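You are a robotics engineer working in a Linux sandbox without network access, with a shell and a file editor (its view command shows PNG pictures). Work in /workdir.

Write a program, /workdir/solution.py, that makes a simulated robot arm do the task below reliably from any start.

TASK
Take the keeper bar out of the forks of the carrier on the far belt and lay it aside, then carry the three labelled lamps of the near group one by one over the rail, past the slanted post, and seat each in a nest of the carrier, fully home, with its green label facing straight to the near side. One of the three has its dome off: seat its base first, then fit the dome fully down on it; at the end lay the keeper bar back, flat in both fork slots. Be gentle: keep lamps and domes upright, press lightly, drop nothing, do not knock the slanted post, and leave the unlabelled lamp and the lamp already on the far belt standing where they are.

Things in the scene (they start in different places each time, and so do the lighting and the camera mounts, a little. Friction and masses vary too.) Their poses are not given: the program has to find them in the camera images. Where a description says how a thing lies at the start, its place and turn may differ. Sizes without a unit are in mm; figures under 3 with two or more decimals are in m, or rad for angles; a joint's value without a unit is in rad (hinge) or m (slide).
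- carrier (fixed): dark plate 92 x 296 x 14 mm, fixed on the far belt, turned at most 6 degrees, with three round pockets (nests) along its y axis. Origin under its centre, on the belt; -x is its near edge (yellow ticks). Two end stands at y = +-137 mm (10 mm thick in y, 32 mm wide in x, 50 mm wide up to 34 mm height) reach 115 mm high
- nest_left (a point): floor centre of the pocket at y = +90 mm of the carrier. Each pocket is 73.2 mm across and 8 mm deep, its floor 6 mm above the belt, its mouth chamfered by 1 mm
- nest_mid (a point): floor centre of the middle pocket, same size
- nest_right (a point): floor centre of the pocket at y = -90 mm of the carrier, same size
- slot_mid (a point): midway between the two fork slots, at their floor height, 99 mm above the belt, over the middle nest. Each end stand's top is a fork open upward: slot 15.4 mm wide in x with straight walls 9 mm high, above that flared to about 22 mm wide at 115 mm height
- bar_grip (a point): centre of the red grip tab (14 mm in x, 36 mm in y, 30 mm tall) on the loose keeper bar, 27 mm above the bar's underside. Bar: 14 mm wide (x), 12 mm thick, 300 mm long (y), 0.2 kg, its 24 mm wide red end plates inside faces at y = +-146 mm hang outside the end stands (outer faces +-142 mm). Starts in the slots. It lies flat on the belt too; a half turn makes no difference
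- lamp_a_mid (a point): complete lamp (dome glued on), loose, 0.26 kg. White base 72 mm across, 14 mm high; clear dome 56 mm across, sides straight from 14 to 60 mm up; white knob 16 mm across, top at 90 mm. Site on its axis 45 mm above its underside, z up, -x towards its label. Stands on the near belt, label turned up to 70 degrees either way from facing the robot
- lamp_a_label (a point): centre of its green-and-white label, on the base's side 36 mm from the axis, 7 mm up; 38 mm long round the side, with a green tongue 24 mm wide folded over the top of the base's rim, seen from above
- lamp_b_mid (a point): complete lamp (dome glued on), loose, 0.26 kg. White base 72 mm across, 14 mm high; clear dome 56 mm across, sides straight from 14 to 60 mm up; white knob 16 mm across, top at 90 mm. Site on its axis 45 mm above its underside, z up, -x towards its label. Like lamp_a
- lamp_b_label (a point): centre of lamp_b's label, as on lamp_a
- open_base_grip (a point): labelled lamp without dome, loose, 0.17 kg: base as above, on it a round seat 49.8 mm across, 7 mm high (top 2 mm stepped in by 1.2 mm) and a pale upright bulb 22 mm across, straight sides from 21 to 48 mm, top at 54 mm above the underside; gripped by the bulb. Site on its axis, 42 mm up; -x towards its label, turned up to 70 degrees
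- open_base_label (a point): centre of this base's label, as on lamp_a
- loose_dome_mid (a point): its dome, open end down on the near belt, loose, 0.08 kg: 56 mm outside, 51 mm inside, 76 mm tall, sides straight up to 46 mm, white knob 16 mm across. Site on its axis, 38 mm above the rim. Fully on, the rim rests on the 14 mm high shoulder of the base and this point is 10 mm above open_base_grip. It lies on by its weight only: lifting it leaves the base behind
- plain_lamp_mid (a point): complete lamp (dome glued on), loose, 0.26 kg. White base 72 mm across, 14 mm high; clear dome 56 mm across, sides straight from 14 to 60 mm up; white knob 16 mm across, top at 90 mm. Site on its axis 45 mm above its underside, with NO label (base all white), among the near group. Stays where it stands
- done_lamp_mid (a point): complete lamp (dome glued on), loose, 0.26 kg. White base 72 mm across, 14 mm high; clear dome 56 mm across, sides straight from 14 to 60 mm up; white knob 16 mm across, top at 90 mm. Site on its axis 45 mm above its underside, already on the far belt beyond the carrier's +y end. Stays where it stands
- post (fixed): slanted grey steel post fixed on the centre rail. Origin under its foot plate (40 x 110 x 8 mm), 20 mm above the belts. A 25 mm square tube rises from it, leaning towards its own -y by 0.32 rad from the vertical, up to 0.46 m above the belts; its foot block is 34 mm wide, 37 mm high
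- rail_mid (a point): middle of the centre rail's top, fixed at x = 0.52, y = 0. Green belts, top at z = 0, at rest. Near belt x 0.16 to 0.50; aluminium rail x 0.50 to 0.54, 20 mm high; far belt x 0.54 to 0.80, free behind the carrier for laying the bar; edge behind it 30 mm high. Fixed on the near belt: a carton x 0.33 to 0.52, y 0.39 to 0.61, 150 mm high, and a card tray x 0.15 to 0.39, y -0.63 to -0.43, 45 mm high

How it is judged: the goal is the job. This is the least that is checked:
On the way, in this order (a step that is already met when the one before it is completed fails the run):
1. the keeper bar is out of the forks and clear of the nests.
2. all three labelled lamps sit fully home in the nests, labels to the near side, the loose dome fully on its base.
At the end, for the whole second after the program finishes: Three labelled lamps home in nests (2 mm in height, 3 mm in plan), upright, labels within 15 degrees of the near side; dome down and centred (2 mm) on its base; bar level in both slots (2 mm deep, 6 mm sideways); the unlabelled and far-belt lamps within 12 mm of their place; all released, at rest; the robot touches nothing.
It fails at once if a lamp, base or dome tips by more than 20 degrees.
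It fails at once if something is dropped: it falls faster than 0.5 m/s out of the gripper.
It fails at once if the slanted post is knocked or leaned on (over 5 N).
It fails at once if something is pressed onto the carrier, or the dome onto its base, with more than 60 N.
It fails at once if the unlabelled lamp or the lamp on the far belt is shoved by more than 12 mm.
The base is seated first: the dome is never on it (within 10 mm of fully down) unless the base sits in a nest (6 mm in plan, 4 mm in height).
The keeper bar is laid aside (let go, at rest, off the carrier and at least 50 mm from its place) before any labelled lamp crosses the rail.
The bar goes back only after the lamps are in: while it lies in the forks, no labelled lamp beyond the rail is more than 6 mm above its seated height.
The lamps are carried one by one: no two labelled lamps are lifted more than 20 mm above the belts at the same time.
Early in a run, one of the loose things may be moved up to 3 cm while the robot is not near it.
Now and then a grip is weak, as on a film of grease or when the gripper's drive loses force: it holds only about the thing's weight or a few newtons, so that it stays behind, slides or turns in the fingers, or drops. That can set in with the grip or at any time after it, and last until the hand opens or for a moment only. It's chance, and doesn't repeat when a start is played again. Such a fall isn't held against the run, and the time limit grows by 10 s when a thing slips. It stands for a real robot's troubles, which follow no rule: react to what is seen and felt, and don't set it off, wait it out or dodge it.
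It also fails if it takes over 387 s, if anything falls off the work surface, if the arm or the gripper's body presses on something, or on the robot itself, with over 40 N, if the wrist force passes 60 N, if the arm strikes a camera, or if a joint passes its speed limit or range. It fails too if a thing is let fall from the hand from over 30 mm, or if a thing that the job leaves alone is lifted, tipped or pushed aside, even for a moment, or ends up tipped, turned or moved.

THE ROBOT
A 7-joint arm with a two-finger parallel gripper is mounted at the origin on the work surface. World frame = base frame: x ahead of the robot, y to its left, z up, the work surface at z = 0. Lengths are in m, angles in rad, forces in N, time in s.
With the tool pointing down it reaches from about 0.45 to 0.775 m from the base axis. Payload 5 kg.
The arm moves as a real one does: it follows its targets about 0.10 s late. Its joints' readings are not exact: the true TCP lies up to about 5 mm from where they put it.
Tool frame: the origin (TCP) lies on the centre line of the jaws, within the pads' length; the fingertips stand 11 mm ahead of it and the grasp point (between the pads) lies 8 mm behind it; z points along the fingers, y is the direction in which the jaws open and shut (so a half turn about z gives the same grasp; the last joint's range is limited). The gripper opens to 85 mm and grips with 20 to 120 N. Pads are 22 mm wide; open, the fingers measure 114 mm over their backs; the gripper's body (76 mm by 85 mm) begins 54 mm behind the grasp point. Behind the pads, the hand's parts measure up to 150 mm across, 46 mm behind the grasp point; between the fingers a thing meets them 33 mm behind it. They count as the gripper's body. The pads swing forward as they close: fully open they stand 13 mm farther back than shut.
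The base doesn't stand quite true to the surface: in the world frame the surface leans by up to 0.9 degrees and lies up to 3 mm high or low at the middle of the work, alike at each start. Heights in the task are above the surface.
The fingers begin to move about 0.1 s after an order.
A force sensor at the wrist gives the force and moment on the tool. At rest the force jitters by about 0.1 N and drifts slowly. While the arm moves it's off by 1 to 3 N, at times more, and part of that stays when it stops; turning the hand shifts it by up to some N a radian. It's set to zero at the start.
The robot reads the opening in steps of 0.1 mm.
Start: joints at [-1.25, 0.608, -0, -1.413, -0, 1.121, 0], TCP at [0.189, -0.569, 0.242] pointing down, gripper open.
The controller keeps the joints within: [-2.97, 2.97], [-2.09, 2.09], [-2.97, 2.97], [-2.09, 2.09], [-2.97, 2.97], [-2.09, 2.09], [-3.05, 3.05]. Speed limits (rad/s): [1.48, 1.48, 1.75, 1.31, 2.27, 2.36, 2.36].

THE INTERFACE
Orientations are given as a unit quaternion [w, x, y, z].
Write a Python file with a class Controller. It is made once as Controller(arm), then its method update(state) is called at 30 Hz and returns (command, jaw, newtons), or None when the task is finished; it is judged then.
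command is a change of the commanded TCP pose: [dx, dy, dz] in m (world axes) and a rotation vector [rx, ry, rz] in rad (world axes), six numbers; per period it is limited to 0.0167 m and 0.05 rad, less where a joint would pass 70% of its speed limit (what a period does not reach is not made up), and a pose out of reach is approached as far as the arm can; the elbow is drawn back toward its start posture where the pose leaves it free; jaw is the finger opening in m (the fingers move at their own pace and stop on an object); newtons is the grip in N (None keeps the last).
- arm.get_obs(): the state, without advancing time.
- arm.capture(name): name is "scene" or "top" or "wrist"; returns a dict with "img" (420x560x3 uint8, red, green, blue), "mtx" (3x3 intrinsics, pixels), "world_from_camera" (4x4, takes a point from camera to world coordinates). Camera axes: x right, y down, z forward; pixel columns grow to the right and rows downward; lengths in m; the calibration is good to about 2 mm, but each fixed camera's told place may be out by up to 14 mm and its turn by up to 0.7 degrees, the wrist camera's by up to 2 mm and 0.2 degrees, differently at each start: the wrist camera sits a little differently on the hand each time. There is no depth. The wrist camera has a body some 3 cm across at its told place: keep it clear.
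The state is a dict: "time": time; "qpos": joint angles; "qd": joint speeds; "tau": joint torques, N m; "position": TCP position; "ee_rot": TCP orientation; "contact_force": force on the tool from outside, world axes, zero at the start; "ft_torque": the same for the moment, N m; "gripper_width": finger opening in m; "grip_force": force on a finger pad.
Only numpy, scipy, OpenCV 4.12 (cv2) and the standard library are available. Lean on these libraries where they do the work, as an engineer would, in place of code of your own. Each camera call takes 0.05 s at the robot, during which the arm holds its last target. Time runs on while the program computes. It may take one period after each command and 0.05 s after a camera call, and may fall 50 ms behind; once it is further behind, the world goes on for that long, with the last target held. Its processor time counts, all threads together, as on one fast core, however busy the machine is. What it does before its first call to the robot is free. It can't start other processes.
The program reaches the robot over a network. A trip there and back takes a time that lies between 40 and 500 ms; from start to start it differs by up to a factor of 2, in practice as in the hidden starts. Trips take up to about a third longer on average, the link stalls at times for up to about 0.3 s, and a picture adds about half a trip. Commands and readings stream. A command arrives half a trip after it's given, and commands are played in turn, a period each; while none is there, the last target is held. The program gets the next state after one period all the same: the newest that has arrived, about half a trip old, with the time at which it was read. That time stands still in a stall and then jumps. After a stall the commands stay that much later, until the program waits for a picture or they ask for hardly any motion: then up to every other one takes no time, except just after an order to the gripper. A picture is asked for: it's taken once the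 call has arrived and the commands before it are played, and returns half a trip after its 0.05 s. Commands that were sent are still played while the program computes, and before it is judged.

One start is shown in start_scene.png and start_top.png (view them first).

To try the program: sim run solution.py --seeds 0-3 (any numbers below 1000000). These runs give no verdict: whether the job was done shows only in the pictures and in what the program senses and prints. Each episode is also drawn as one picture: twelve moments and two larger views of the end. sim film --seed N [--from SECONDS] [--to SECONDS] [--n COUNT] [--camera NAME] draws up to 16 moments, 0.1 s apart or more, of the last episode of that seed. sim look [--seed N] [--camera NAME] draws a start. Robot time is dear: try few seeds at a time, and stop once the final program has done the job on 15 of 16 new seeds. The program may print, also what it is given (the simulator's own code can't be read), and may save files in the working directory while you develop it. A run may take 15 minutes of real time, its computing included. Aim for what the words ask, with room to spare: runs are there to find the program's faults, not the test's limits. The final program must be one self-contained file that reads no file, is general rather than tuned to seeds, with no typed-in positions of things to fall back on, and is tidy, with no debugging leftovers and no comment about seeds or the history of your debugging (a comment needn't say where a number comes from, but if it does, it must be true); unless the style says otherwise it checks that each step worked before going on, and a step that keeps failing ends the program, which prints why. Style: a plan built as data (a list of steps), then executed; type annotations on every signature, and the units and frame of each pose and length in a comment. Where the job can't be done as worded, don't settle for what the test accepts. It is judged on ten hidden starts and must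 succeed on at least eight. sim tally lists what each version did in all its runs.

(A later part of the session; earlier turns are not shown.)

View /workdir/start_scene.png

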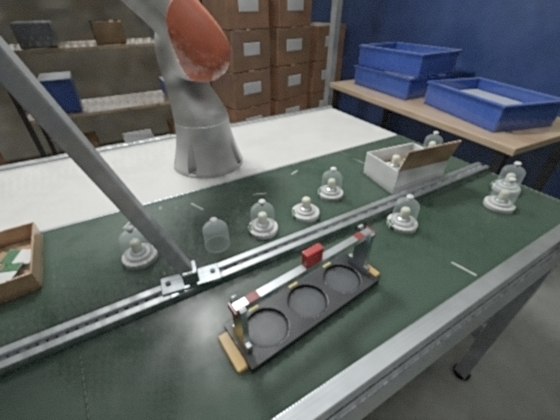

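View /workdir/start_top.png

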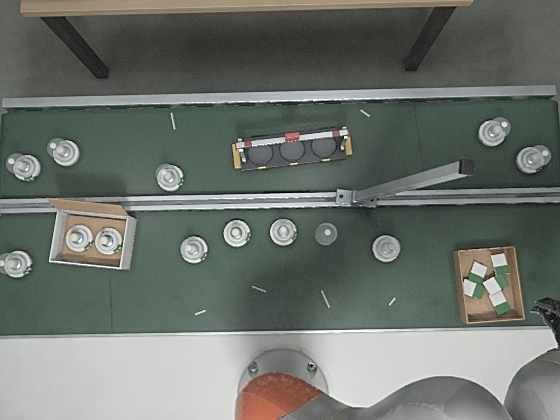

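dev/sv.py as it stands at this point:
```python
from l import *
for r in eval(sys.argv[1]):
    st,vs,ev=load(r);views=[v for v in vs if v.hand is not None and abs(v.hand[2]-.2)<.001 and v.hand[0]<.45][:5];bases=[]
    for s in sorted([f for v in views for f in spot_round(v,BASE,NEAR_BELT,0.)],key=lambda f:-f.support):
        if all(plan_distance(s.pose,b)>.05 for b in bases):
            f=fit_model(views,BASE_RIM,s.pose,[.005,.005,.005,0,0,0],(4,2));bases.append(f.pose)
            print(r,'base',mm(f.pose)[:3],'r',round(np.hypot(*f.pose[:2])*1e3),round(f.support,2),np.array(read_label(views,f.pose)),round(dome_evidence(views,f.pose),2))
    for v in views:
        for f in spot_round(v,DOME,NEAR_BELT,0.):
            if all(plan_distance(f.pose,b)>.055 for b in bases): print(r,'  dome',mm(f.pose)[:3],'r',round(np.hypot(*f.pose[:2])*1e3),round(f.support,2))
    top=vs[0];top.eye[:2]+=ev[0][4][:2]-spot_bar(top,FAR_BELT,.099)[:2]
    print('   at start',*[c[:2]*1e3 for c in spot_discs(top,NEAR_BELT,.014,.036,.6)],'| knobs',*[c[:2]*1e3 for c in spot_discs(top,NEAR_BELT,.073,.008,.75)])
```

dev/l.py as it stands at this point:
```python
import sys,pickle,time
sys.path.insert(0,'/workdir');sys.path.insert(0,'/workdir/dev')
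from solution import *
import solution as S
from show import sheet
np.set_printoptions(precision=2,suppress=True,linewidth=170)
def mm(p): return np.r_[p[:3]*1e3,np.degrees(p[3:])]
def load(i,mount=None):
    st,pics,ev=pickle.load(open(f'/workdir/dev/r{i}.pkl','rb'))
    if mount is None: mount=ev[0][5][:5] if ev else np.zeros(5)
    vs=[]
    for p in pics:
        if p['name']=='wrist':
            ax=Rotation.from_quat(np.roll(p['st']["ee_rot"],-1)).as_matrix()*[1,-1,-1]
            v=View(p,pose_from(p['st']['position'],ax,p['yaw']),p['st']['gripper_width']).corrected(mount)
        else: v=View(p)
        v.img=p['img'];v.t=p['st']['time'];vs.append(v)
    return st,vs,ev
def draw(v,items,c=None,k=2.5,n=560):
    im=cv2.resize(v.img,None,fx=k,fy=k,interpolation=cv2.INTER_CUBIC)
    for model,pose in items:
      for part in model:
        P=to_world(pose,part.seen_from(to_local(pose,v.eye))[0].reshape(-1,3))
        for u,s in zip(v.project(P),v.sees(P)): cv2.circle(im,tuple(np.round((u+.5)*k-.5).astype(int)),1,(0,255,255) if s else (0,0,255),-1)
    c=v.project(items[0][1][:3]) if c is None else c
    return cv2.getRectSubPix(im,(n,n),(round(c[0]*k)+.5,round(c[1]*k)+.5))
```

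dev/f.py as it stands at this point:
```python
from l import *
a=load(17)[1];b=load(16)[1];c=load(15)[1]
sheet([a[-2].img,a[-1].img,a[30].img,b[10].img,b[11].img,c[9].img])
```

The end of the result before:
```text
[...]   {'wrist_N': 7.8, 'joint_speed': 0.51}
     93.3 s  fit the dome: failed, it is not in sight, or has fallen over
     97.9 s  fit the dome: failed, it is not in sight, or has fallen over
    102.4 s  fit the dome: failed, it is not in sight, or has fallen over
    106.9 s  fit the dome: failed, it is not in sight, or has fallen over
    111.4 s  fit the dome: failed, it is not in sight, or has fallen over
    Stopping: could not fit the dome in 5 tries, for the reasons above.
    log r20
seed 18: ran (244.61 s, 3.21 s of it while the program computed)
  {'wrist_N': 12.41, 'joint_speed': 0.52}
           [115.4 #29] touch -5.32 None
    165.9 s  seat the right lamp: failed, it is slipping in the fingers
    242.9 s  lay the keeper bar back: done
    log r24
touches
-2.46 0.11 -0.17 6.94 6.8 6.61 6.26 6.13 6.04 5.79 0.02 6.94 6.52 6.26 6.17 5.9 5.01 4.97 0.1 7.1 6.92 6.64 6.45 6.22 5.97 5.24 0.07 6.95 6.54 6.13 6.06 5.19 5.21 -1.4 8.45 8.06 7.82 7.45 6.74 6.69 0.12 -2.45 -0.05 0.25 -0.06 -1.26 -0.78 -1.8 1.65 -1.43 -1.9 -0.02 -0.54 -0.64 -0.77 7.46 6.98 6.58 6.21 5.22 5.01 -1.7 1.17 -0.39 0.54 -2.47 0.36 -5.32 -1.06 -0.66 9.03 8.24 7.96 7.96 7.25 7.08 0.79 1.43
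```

```bash
cd /workdir; ls -la dev/r2[0-9].pkl; grep -n "^seed" dev/out.txt | cut -c1-250; sed -n '/^seed 11/,/168.9 s/p' dev/out.txt | cut -c1-170; grep -A14 "^seed 15" dev/out.txt | head -30| cut -c1-200
```

```bash
cd /workdir; sed -n '/^seed 16:/,/^seed 17:/p' dev/out.txt | sed -n '/left lamp: done/,/right lamp: done/p' | cut -c1-150;  sed -n '/^seed 18:/,$p' dev/out.txt | sed -n '/left lamp: done/,/right lamp: done/p' | cut -c1-150; python3 dev/sv.py 18,19,20; cat > dev/f.py <<'E'
from l import *
a=load(18)[1];b=load(19)[1];c=load(20)[1]
sheet([v.img for v in a[13:18]+b[13:18]+c[-2:]])
E
python3 dev/f.py
```

View /workdir/m.png

```text
-rw-r--r-- 1 agent agent 26248546 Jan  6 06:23 dev/r20.pkl
-rw-r--r-- 1 agent agent 43447114 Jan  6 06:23 dev/r21.pkl
-rw-r--r-- 1 agent agent 48743256 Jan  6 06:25 dev/r22.pkl
-rw-r--r-- 1 agent agent 67108864 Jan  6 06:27 dev/r23.pkl
-rw-r--r-- 1 agent agent 48944618 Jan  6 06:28 dev/r24.pkl
1:seed 11: stopped at 386.06 s: the program stopped with an error, or used up its computing time (386.06 s, 2.92 s of it while the program computed)
159:seed 12: ran (79.93 s, 4.79 s of it while the program computed)
178:seed 13: ran (206.54 s, 2.96 s of it while the program computed)
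245:seed 14: ran (84.77 s, 4.52 s of it while the program computed)
264:seed 15: stopped at 3.06 s: the arm or the gripper's body pressed on something with over 40 N (arm wrist2 on post_c3) (3.06 s, 0.05 s of it while the program computed)
266:seed 16: ran (230.5 s, 3.54 s of it while the program computed)
347:seed 17: ran (114.04 s, 3.75 s of it while the program computed)
378:seed 18: ran (244.61 s, 3.21 s of it while the program computed)
458:seed 11 drawn, picture: /workdir/pics/film_30_11.png
459:seed 12 drawn, picture: /workdir/pics/film_30_12.png
460:seed 13 drawn, picture: /workdir/pics/film_30_13.png
461:seed 14 drawn, picture: /workdir/pics/film_30_14.png
462:seed 15 drawn, picture: /workdir/pics/film_30_15.png
463:seed 16 drawn, picture: /workdir/pics/film_30_16.png
464:seed 17 drawn, picture: /workdir/pics/film_30_17.png
465:seed 18 drawn, picture: /workdir/pics/film_30_18.png
seed 11: stopped at 386.06 s: the program stopped with an error, or used up its computing time (386.06 s, 2.92 s of it while the program computed)
  peaks (forces smoothed over 0.04 s; joint_speed as a share of its limit): {'wrist_N': 14.64, 'joint_speed': 0.51}
  printed:
           [14.4 #5] carrier [603.    10.33  -0.93  -5.09  -0.22   0.  ] [ 0.33 -0.7   1.68  0.7  -2.06] post [ 520.   -190.93   20.    514.4  -336.63  460.  ] 2
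     15.1 s  survey the far belt: done
           [17.6 #7] loc keeper bar [604.7    9.68  97.68  -4.95  -0.42   0.  ] in carrier [ 0.29  1.52 97.83  0.14 -0.2  -0.02]
           [23.2 #8] hold [  0.   0. -28. -90.   0.   0.]
           [23.2 #8] route z 0.156 vias 0
           [25.8 #9] hold [  0.   0. -28. -90.   0.   0.]
           [29.1 #10] hold [  0.   0. -28. -90.   0.   0.]
           [37.9 #10] touch -2.46 [-0.57  0.28  4.48 -0.13  0.25  0.01]
           [37.9 #10] in; aim shift [-0.    0.01 -2.46]
           [41.7 #12] loc keeper bar [724.25  42.61  -1.88  -5.12  -0.1    0.  ] in carrier [116.34  46.05  -0.28  -0.03   0.12   0.01]
     42.4 s  lay the keeper bar aside: done
     55.2 s  survey the near belt: done
           [60.5 #19] loc open base [323.58 324.37  -1.71  38.     0.     0.  ]
           [66.3 #20] hold [  0.2   -0.98 -39.07 -90.     0.     0.  ]
           [66.3 #20] route z 0.179 vias 0
           [71.1 #21] hold [ -0.01  -1.04 -39.12 -90.     0.     0.  ]
           [73.0 #22] hold [  0.14  -0.92 -39.15 -90.     0.     0.  ]
           [87.2 #22] touch 0.11 [-1.    0.46  5.76  0.05  0.26 -0.01]
           [87.2 #22] in; aim shift [-0.66 -0.23  0.11]
           [91.0 #24] loc open base [603.89   7.14   4.51  -7.09   0.     0.  ] in carrier [-0.22 -0.18  5.57 -2.    0.22  0.02]
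     91.7 s  seat the open base: done
           [95.8 #26] loc dome [ 413.22 -193.54    0.93    0.      0.      0.  ]
           [101.8 #27] hold [ -0.16  -0.87 -38.46 -90.     0.     0.  ]
           [101.8 #27] route z 0.123 vias 0
           [104.3 #28] hold [ -0.16  -0.87 -38.46 -90.     0.     0.  ]
           [106.3 #29] hold [ -0.16  -0.87 -38.46 -90.     0.     0.  ]
           [119.5 #29] touch -0.17 [-0.76 -0.07  4.79 -0.02  0.16 -0.01]
           [119.5 #29] in; aim shift [-0.39  0.01 -0.17]
           [124.8 #31] loc dome [604.04   7.33  18.08  -5.09  -0.22   0.  ] in carrier [-0.02 -0.04 19.77  0.   -0.    0.  ]
    125.6 s  fit the dome: done
           [131.8 #33] loc lamp [420.44 163.39  -2.57   0.     0.     0.  ]
           [137.6 #34] hold [  0.39  -1.62 -52.09  90.     0.     0.  ]
           [137.6 #34] route z 0.122 vias 1
           [140.3 #35] hold [  0.46  -1.69 -52.07  90.     0.     0.  ]
           [142.4 #36] hold [  0.38  -1.68 -52.16  90.     0.     0.  ]
           [148.5 #36] touch 6.94 [-0.77  0.24  4.53  0.01  0.03  0.  ]
           [148.8 #37] hold [  0.31  -1.69 -52.26  90.     0.     0.  ]
           [151.6 #37] touch 6.8 [-0.44  0.48  4.57  0.05  0.01 -0.  ]
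           [151.8 #38] hold [  0.45  -1.7  -52.35  90.     0.     0.  ]
           [154.9 #38] touch 6.61 [-0.24  0.55  4.81  0.08 -0.03  0.01]
           [155.1 #39] hold [  0.64  -1.75 -52.51  90.     0.     0.  ]
           [158.2 #39] touch 6.26 [-0.48  0.91  6.13  0.11 -0.02 -0.01]
           [158.5 #40] hold [  0.74  -1.74 -52.63  90.     0.     0.  ]
           [161.4 #40] touch 6.13 [-0.59  1.1   4.39  0.24  0.17  0.01]
           [161.7 #41] hold [  0.68  -1.84 -52.68  90.     0.     0.  ]
           [164.5 #41] touch 6.04 [-0.44  0.69  4.9   0.04 -0.04  0.  ]
           [164.7 #42] hold [  0.74  -1.69 -52.68  90.     0.     0.  ]
           [167.8 #42] touch 5.79 [ 0.04  0.75  4.71  0.08  0.01 -0.  ]
           [168.1 #43] hold [  1.02  -1.77 -52.75  90.     0.     0.  ]
    168.9 s  seat the left lamp: failed, it does not go fully home
seed 11 drawn, picture: /workdir/pics/film_30_11.png
seed 12 drawn, picture: /workdir/pics/film_30_12.png
seed 13 drawn, picture: /workdir/pics/film_30_13.png
seed 14 drawn, picture: /workdir/pics/film_30_14.png
seed 15 drawn, picture: /workdir/pics/film_30_15.png
seed 16 drawn, picture: /workdir/pics/film_30_16.png
seed 17 drawn, picture: /workdir/pics/film_30_17.png
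seed 18 drawn, picture: /workdir/pics/film_30_18.png
8 run
seed 15: stopped at 3.06 s: the arm or the gripper's body pressed on something with over 40 N (arm wrist2 on post_c3) (3.06 s, 0.05 s of it while the program computed)
  peaks (forces smoothed over 0.04 s; joint_speed as a share of its limit): {'wrist_N': 14.72, 'joint_speed': 0.35}
seed 16: ran (230.5 s, 3.54 s of it while the program computed)
  peaks (forces smoothed over 0.04 s; joint_speed as a share of its limit): {'wrist_N': 14.04, 'joint_speed': 0.52}
  printed:
           [13.1 #5] carrier [634.22 -37.49   1.23  -1.31  -0.25   0.  ] [ 0.85 -0.1   0.22  2.73  0.03] post [ 520.   -175.18   20.    519.07 -320.99  460.  ] 2
     13.6 s  survey the far belt: done
           [15.9 #7] loc keeper bar [635.02 -41.15  99.64  -1.3   -0.57   0.  ] in carrier [ 0.66 -1.98 98.4   0.01 -0.32 -0.01]
           [21.2 #8] hold [  0.   0. -28. -90.   0.   0.]
           [21.2 #8] route z 0.156 vias 0
           [23.7 #9] hold [  0.   0. -28. -90.   0.   0.]
           [26.4 #10] hold [  0.   0. -28. -90.   0.   0.]
           [32.4 #10] touch -1.9 [-0.52  0.09  4.73 -0.21  0.19 -0.01]
           [32.4 #10] in; aim shift [-0.    0.01 -1.9 ]
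           [36.0 #12] loc keeper bar [750.76   2.82  -0.28  -1.31  -0.19   0.  ] in carrier [115.48  45.96  -0.1   -0.     0.05   0.  ]
--
seed 15 drawn, picture: /workdir/pics/film_30_15.png
seed 16 drawn, picture: /workdir/pics/film_30_16.png
seed 17 drawn, picture: /workdir/pics/film_30_17.png
seed 18 drawn, picture: /workdir/pics/film_30_18.png
8 run
```

```text
    144.1 s  seat the left lamp: done
           [149.2 #40] loc lamp [433.49  -5.78   0.61 -38.     0.     0.  ]
           [154.4 #41] hold [ -0.65  -0.08 -58.43 -90.     0.     0.  ]
    154.9 s  seat the right lamp: failed, it is slipping in the fingers
           [155.4 #42] hold [ -0.69  -0.05 -58.41 -90.     0.     0.  ]
           [157.1 #43] hold [ -0.5   -0.04 -58.27 -90.     0.     0.  ]
           [162.4 #43] touch -0.77 [-0.85  0.1   4.8  -0.    0.16  0.  ]
           [162.4 #43] in; aim shift [ 0.    0.   -0.77]
           [165.6 #45] loc lamp [433.57  -5.16   0.53 -38.     0.     0.  ]
           [170.6 #46] hold [ -0.38   0.06 -52.46 -90.     0.     0.  ]
           [170.6 #46] route z 0.122 vias 0
           [173.2 #47] hold [ -0.13   0.19 -52.45 -90.     0.     0.  ]
           [175.0 #48] hold [ -0.06   0.18 -52.4  -90.     0.     0.  ]
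           [178.8 #48] touch 7.46 [-0.5  -0.67  4.47 -0.1   0.14  0.01]
           [179.1 #49] hold [  0.44   0.12 -52.72 -90.     0.     0.  ]
           [181.3 #49] touch 6.98 [-0.01 -0.83  4.83 -0.1   0.12  0.  ]
           [181.6 #50] hold [  0.55   0.07 -53.03 -90.     0.     0.  ]
           [183.8 #50] touch 6.58 [-0.31 -0.81  4.68 -0.11  0.06  0.  ]
           [184.0 #51] hold [  0.52  -0.02 -53.2  -90.     0.     0.  ]
           [186.1 #51] touch 6.21 [-0.11 -0.87  4.48 -0.11  0.04  0.02]
           [186.4 #52] hold [  0.5   -0.09 -53.51 -90.     0.     0.  ]
           [188.9 #52] touch 5.22 [-0.58 -1.02  4.77 -0.18  0.14  0.02]
           [189.2 #53] hold [  0.06  -0.16 -53.57 -90.     0.     0.  ]
           [191.4 #53] touch 5.01 [-0.51 -1.24  5.44 -0.19  0.09  0.01]
           [191.7 #54] hold [  0.11  -0.14 -53.68 -90.     0.     0.  ]
           [199.0 #54] touch -1.7 [-0.84 -0.45  5.6  -0.03  0.27  0.01]
           [199.0 #54] in; aim shift [ 0.45 -3.87 -1.71]
           [202.4 #56] loc lamp [ 632.34 -129.92    6.39   -1.3     0.      0.  ] in carrier [  0.1  -89.94   4.66   0.     0.25   0.01]
    203.0 s  seat the right lamp: done
    153.9 s  seat the left lamp: done
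           [160.1 #40] loc lamp [ 434.59 -133.72    2.63  -60.      0.      0.  ]
           [165.3 #41] hold [ -0.42  -0.46 -58.92 -90.     0.     0.  ]
    165.9 s  seat the right lamp: failed, it is slipping in the fingers
           [166.5 #42] hold [ -0.48  -0.45 -58.97 -90.     0.     0.  ]
           [168.2 #43] hold [ -0.52  -0.47 -59.03 -90.     0.     0.  ]
           [173.8 #43] touch -0.66 [-0.74  0.4   5.36  0.06  0.2  -0.02]
           [173.8 #43] in; aim shift [ 0.    0.   -0.66]
           [177.0 #45] loc lamp [ 434.82 -133.45    2.6   -60.      0.      0.  ]
           [182.1 #46] hold [ -0.2   -0.47 -52.36 -90.     0.     0.  ]
           [182.1 #46] route z 0.122 vias 1
           [184.7 #47] hold [ -0.07  -0.5  -52.44 -90.     0.     0.  ]
           [186.4 #48] hold [ -0.24  -0.56 -52.69 -90.     0.     0.  ]
           [189.5 #48] touch 9.03 [ 0.24 -0.57  4.52 -0.08  0.15  0.01]
           [189.9 #49] hold [  0.55  -0.6  -53.06 -90.     0.     0.  ]
           [192.5 #49] touch 8.24 [-0.27 -0.75  4.51 -0.04  0.11  0.02]
           [192.8 #50] hold [  0.84  -0.63 -53.3  -90.     0.     0.  ]
           [195.0 #50] touch 7.96 [-0.38 -1.58  4.72 -0.3   0.01  0.03]
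           [195.2 #51] hold [  0.43  -0.73 -53.3  -90.     0.     0.  ]
           [197.4 #51] touch 7.96 [-0.1  -2.05  4.54 -0.42  0.04  0.03]
           [197.7 #52] hold [  0.19  -0.7  -53.33 -90.     0.     0.  ]
           [200.2 #52] touch 7.25 [-0.9  -1.79  4.23 -0.35  0.23  0.  ]
           [200.5 #53] hold [  0.04  -0.6  -53.23 -90.     0.     0.  ]
           [202.9 #53] touch 7.08 [-0.46 -1.95  5.21 -0.35  0.03  0.01]
           [203.1 #54] hold [  0.29  -0.73 -53.25 -90.     0.     0.  ]
           [210.0 #54] touch 0.79 [-0.26 -0.17  4.68 -0.05  0.22  0.01]
           [210.0 #54] in; aim shift [ 1.4  -3.26  0.8 ]
           [213.3 #56] loc lamp [632.36 -83.43   6.79  -4.37   0.     0.  ] in carrier [  0.05 -90.17   6.27   0.    -0.08  -0.01]
    213.7 s  seat the right lamp: done
18 base [ 398.76 -158.99    1.51] r 429 0.93 [ 0.98 17.41] 0.05
18 base [436.25 145.94  -0.58] r 460 0.87 [ 0.98 19.42] 0.97
18 base [388.06 268.24  -1.14] r 472 0.91 [-2.02  1.98] 1.0
18   dome [420.97 -40.1    2.29] r 423 0.87
18   dome [ 318.75 -335.41   -5.21] r 463 0.62
18   dome [421.15 -39.46   1.35] r 423 0.87
18   dome [422.21 -40.9   -1.55] r 424 0.53
   at start [391. 272.] [415. 140.] [ 394. -154.] [ 316. -307.] | knobs [418.67 -35.33]
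19 base [371.98 297.75  -1.64] r 476 0.9 [ 0.77 19.08] 0.02
19 base [ 423.8  -173.58   -0.46] r 458 0.85 [-0.49 15.86] 0.88
19 base [432.06 125.59  -2.83] r 450 0.91 [2.62 1.8 ] 0.81
19 base [452.78 -30.94  -1.42] r 454 0.84 [-0.56 15.5 ] 0.73
   at start [430. 122.] [373. 293.] [451. -34.] [ 424. -175.] | knobs [ 390.   -277.33]
20 base [463.78   4.59   1.21] r 464 0.78 [-0.8  19.06] 0.13
20 base [412.3  203.42   0.55] r 460 0.75 [-0.1  19.46] 0.97
20 base [ 387.25 -301.02    2.76] r 490 0.88 [-0.7  19.63] 1.0
20 base [ 387.16 -181.5     1.71] r 428 0.87 [1.78 2.41] 0.73
20   dome [374.13 314.42   0.42] r 489 0.92
   at start [ 385. -178.] [451. -10.] [ 385. -298.] [415. 206.] | knobs [380.   316.67] [ 386.67 -300.  ]
```

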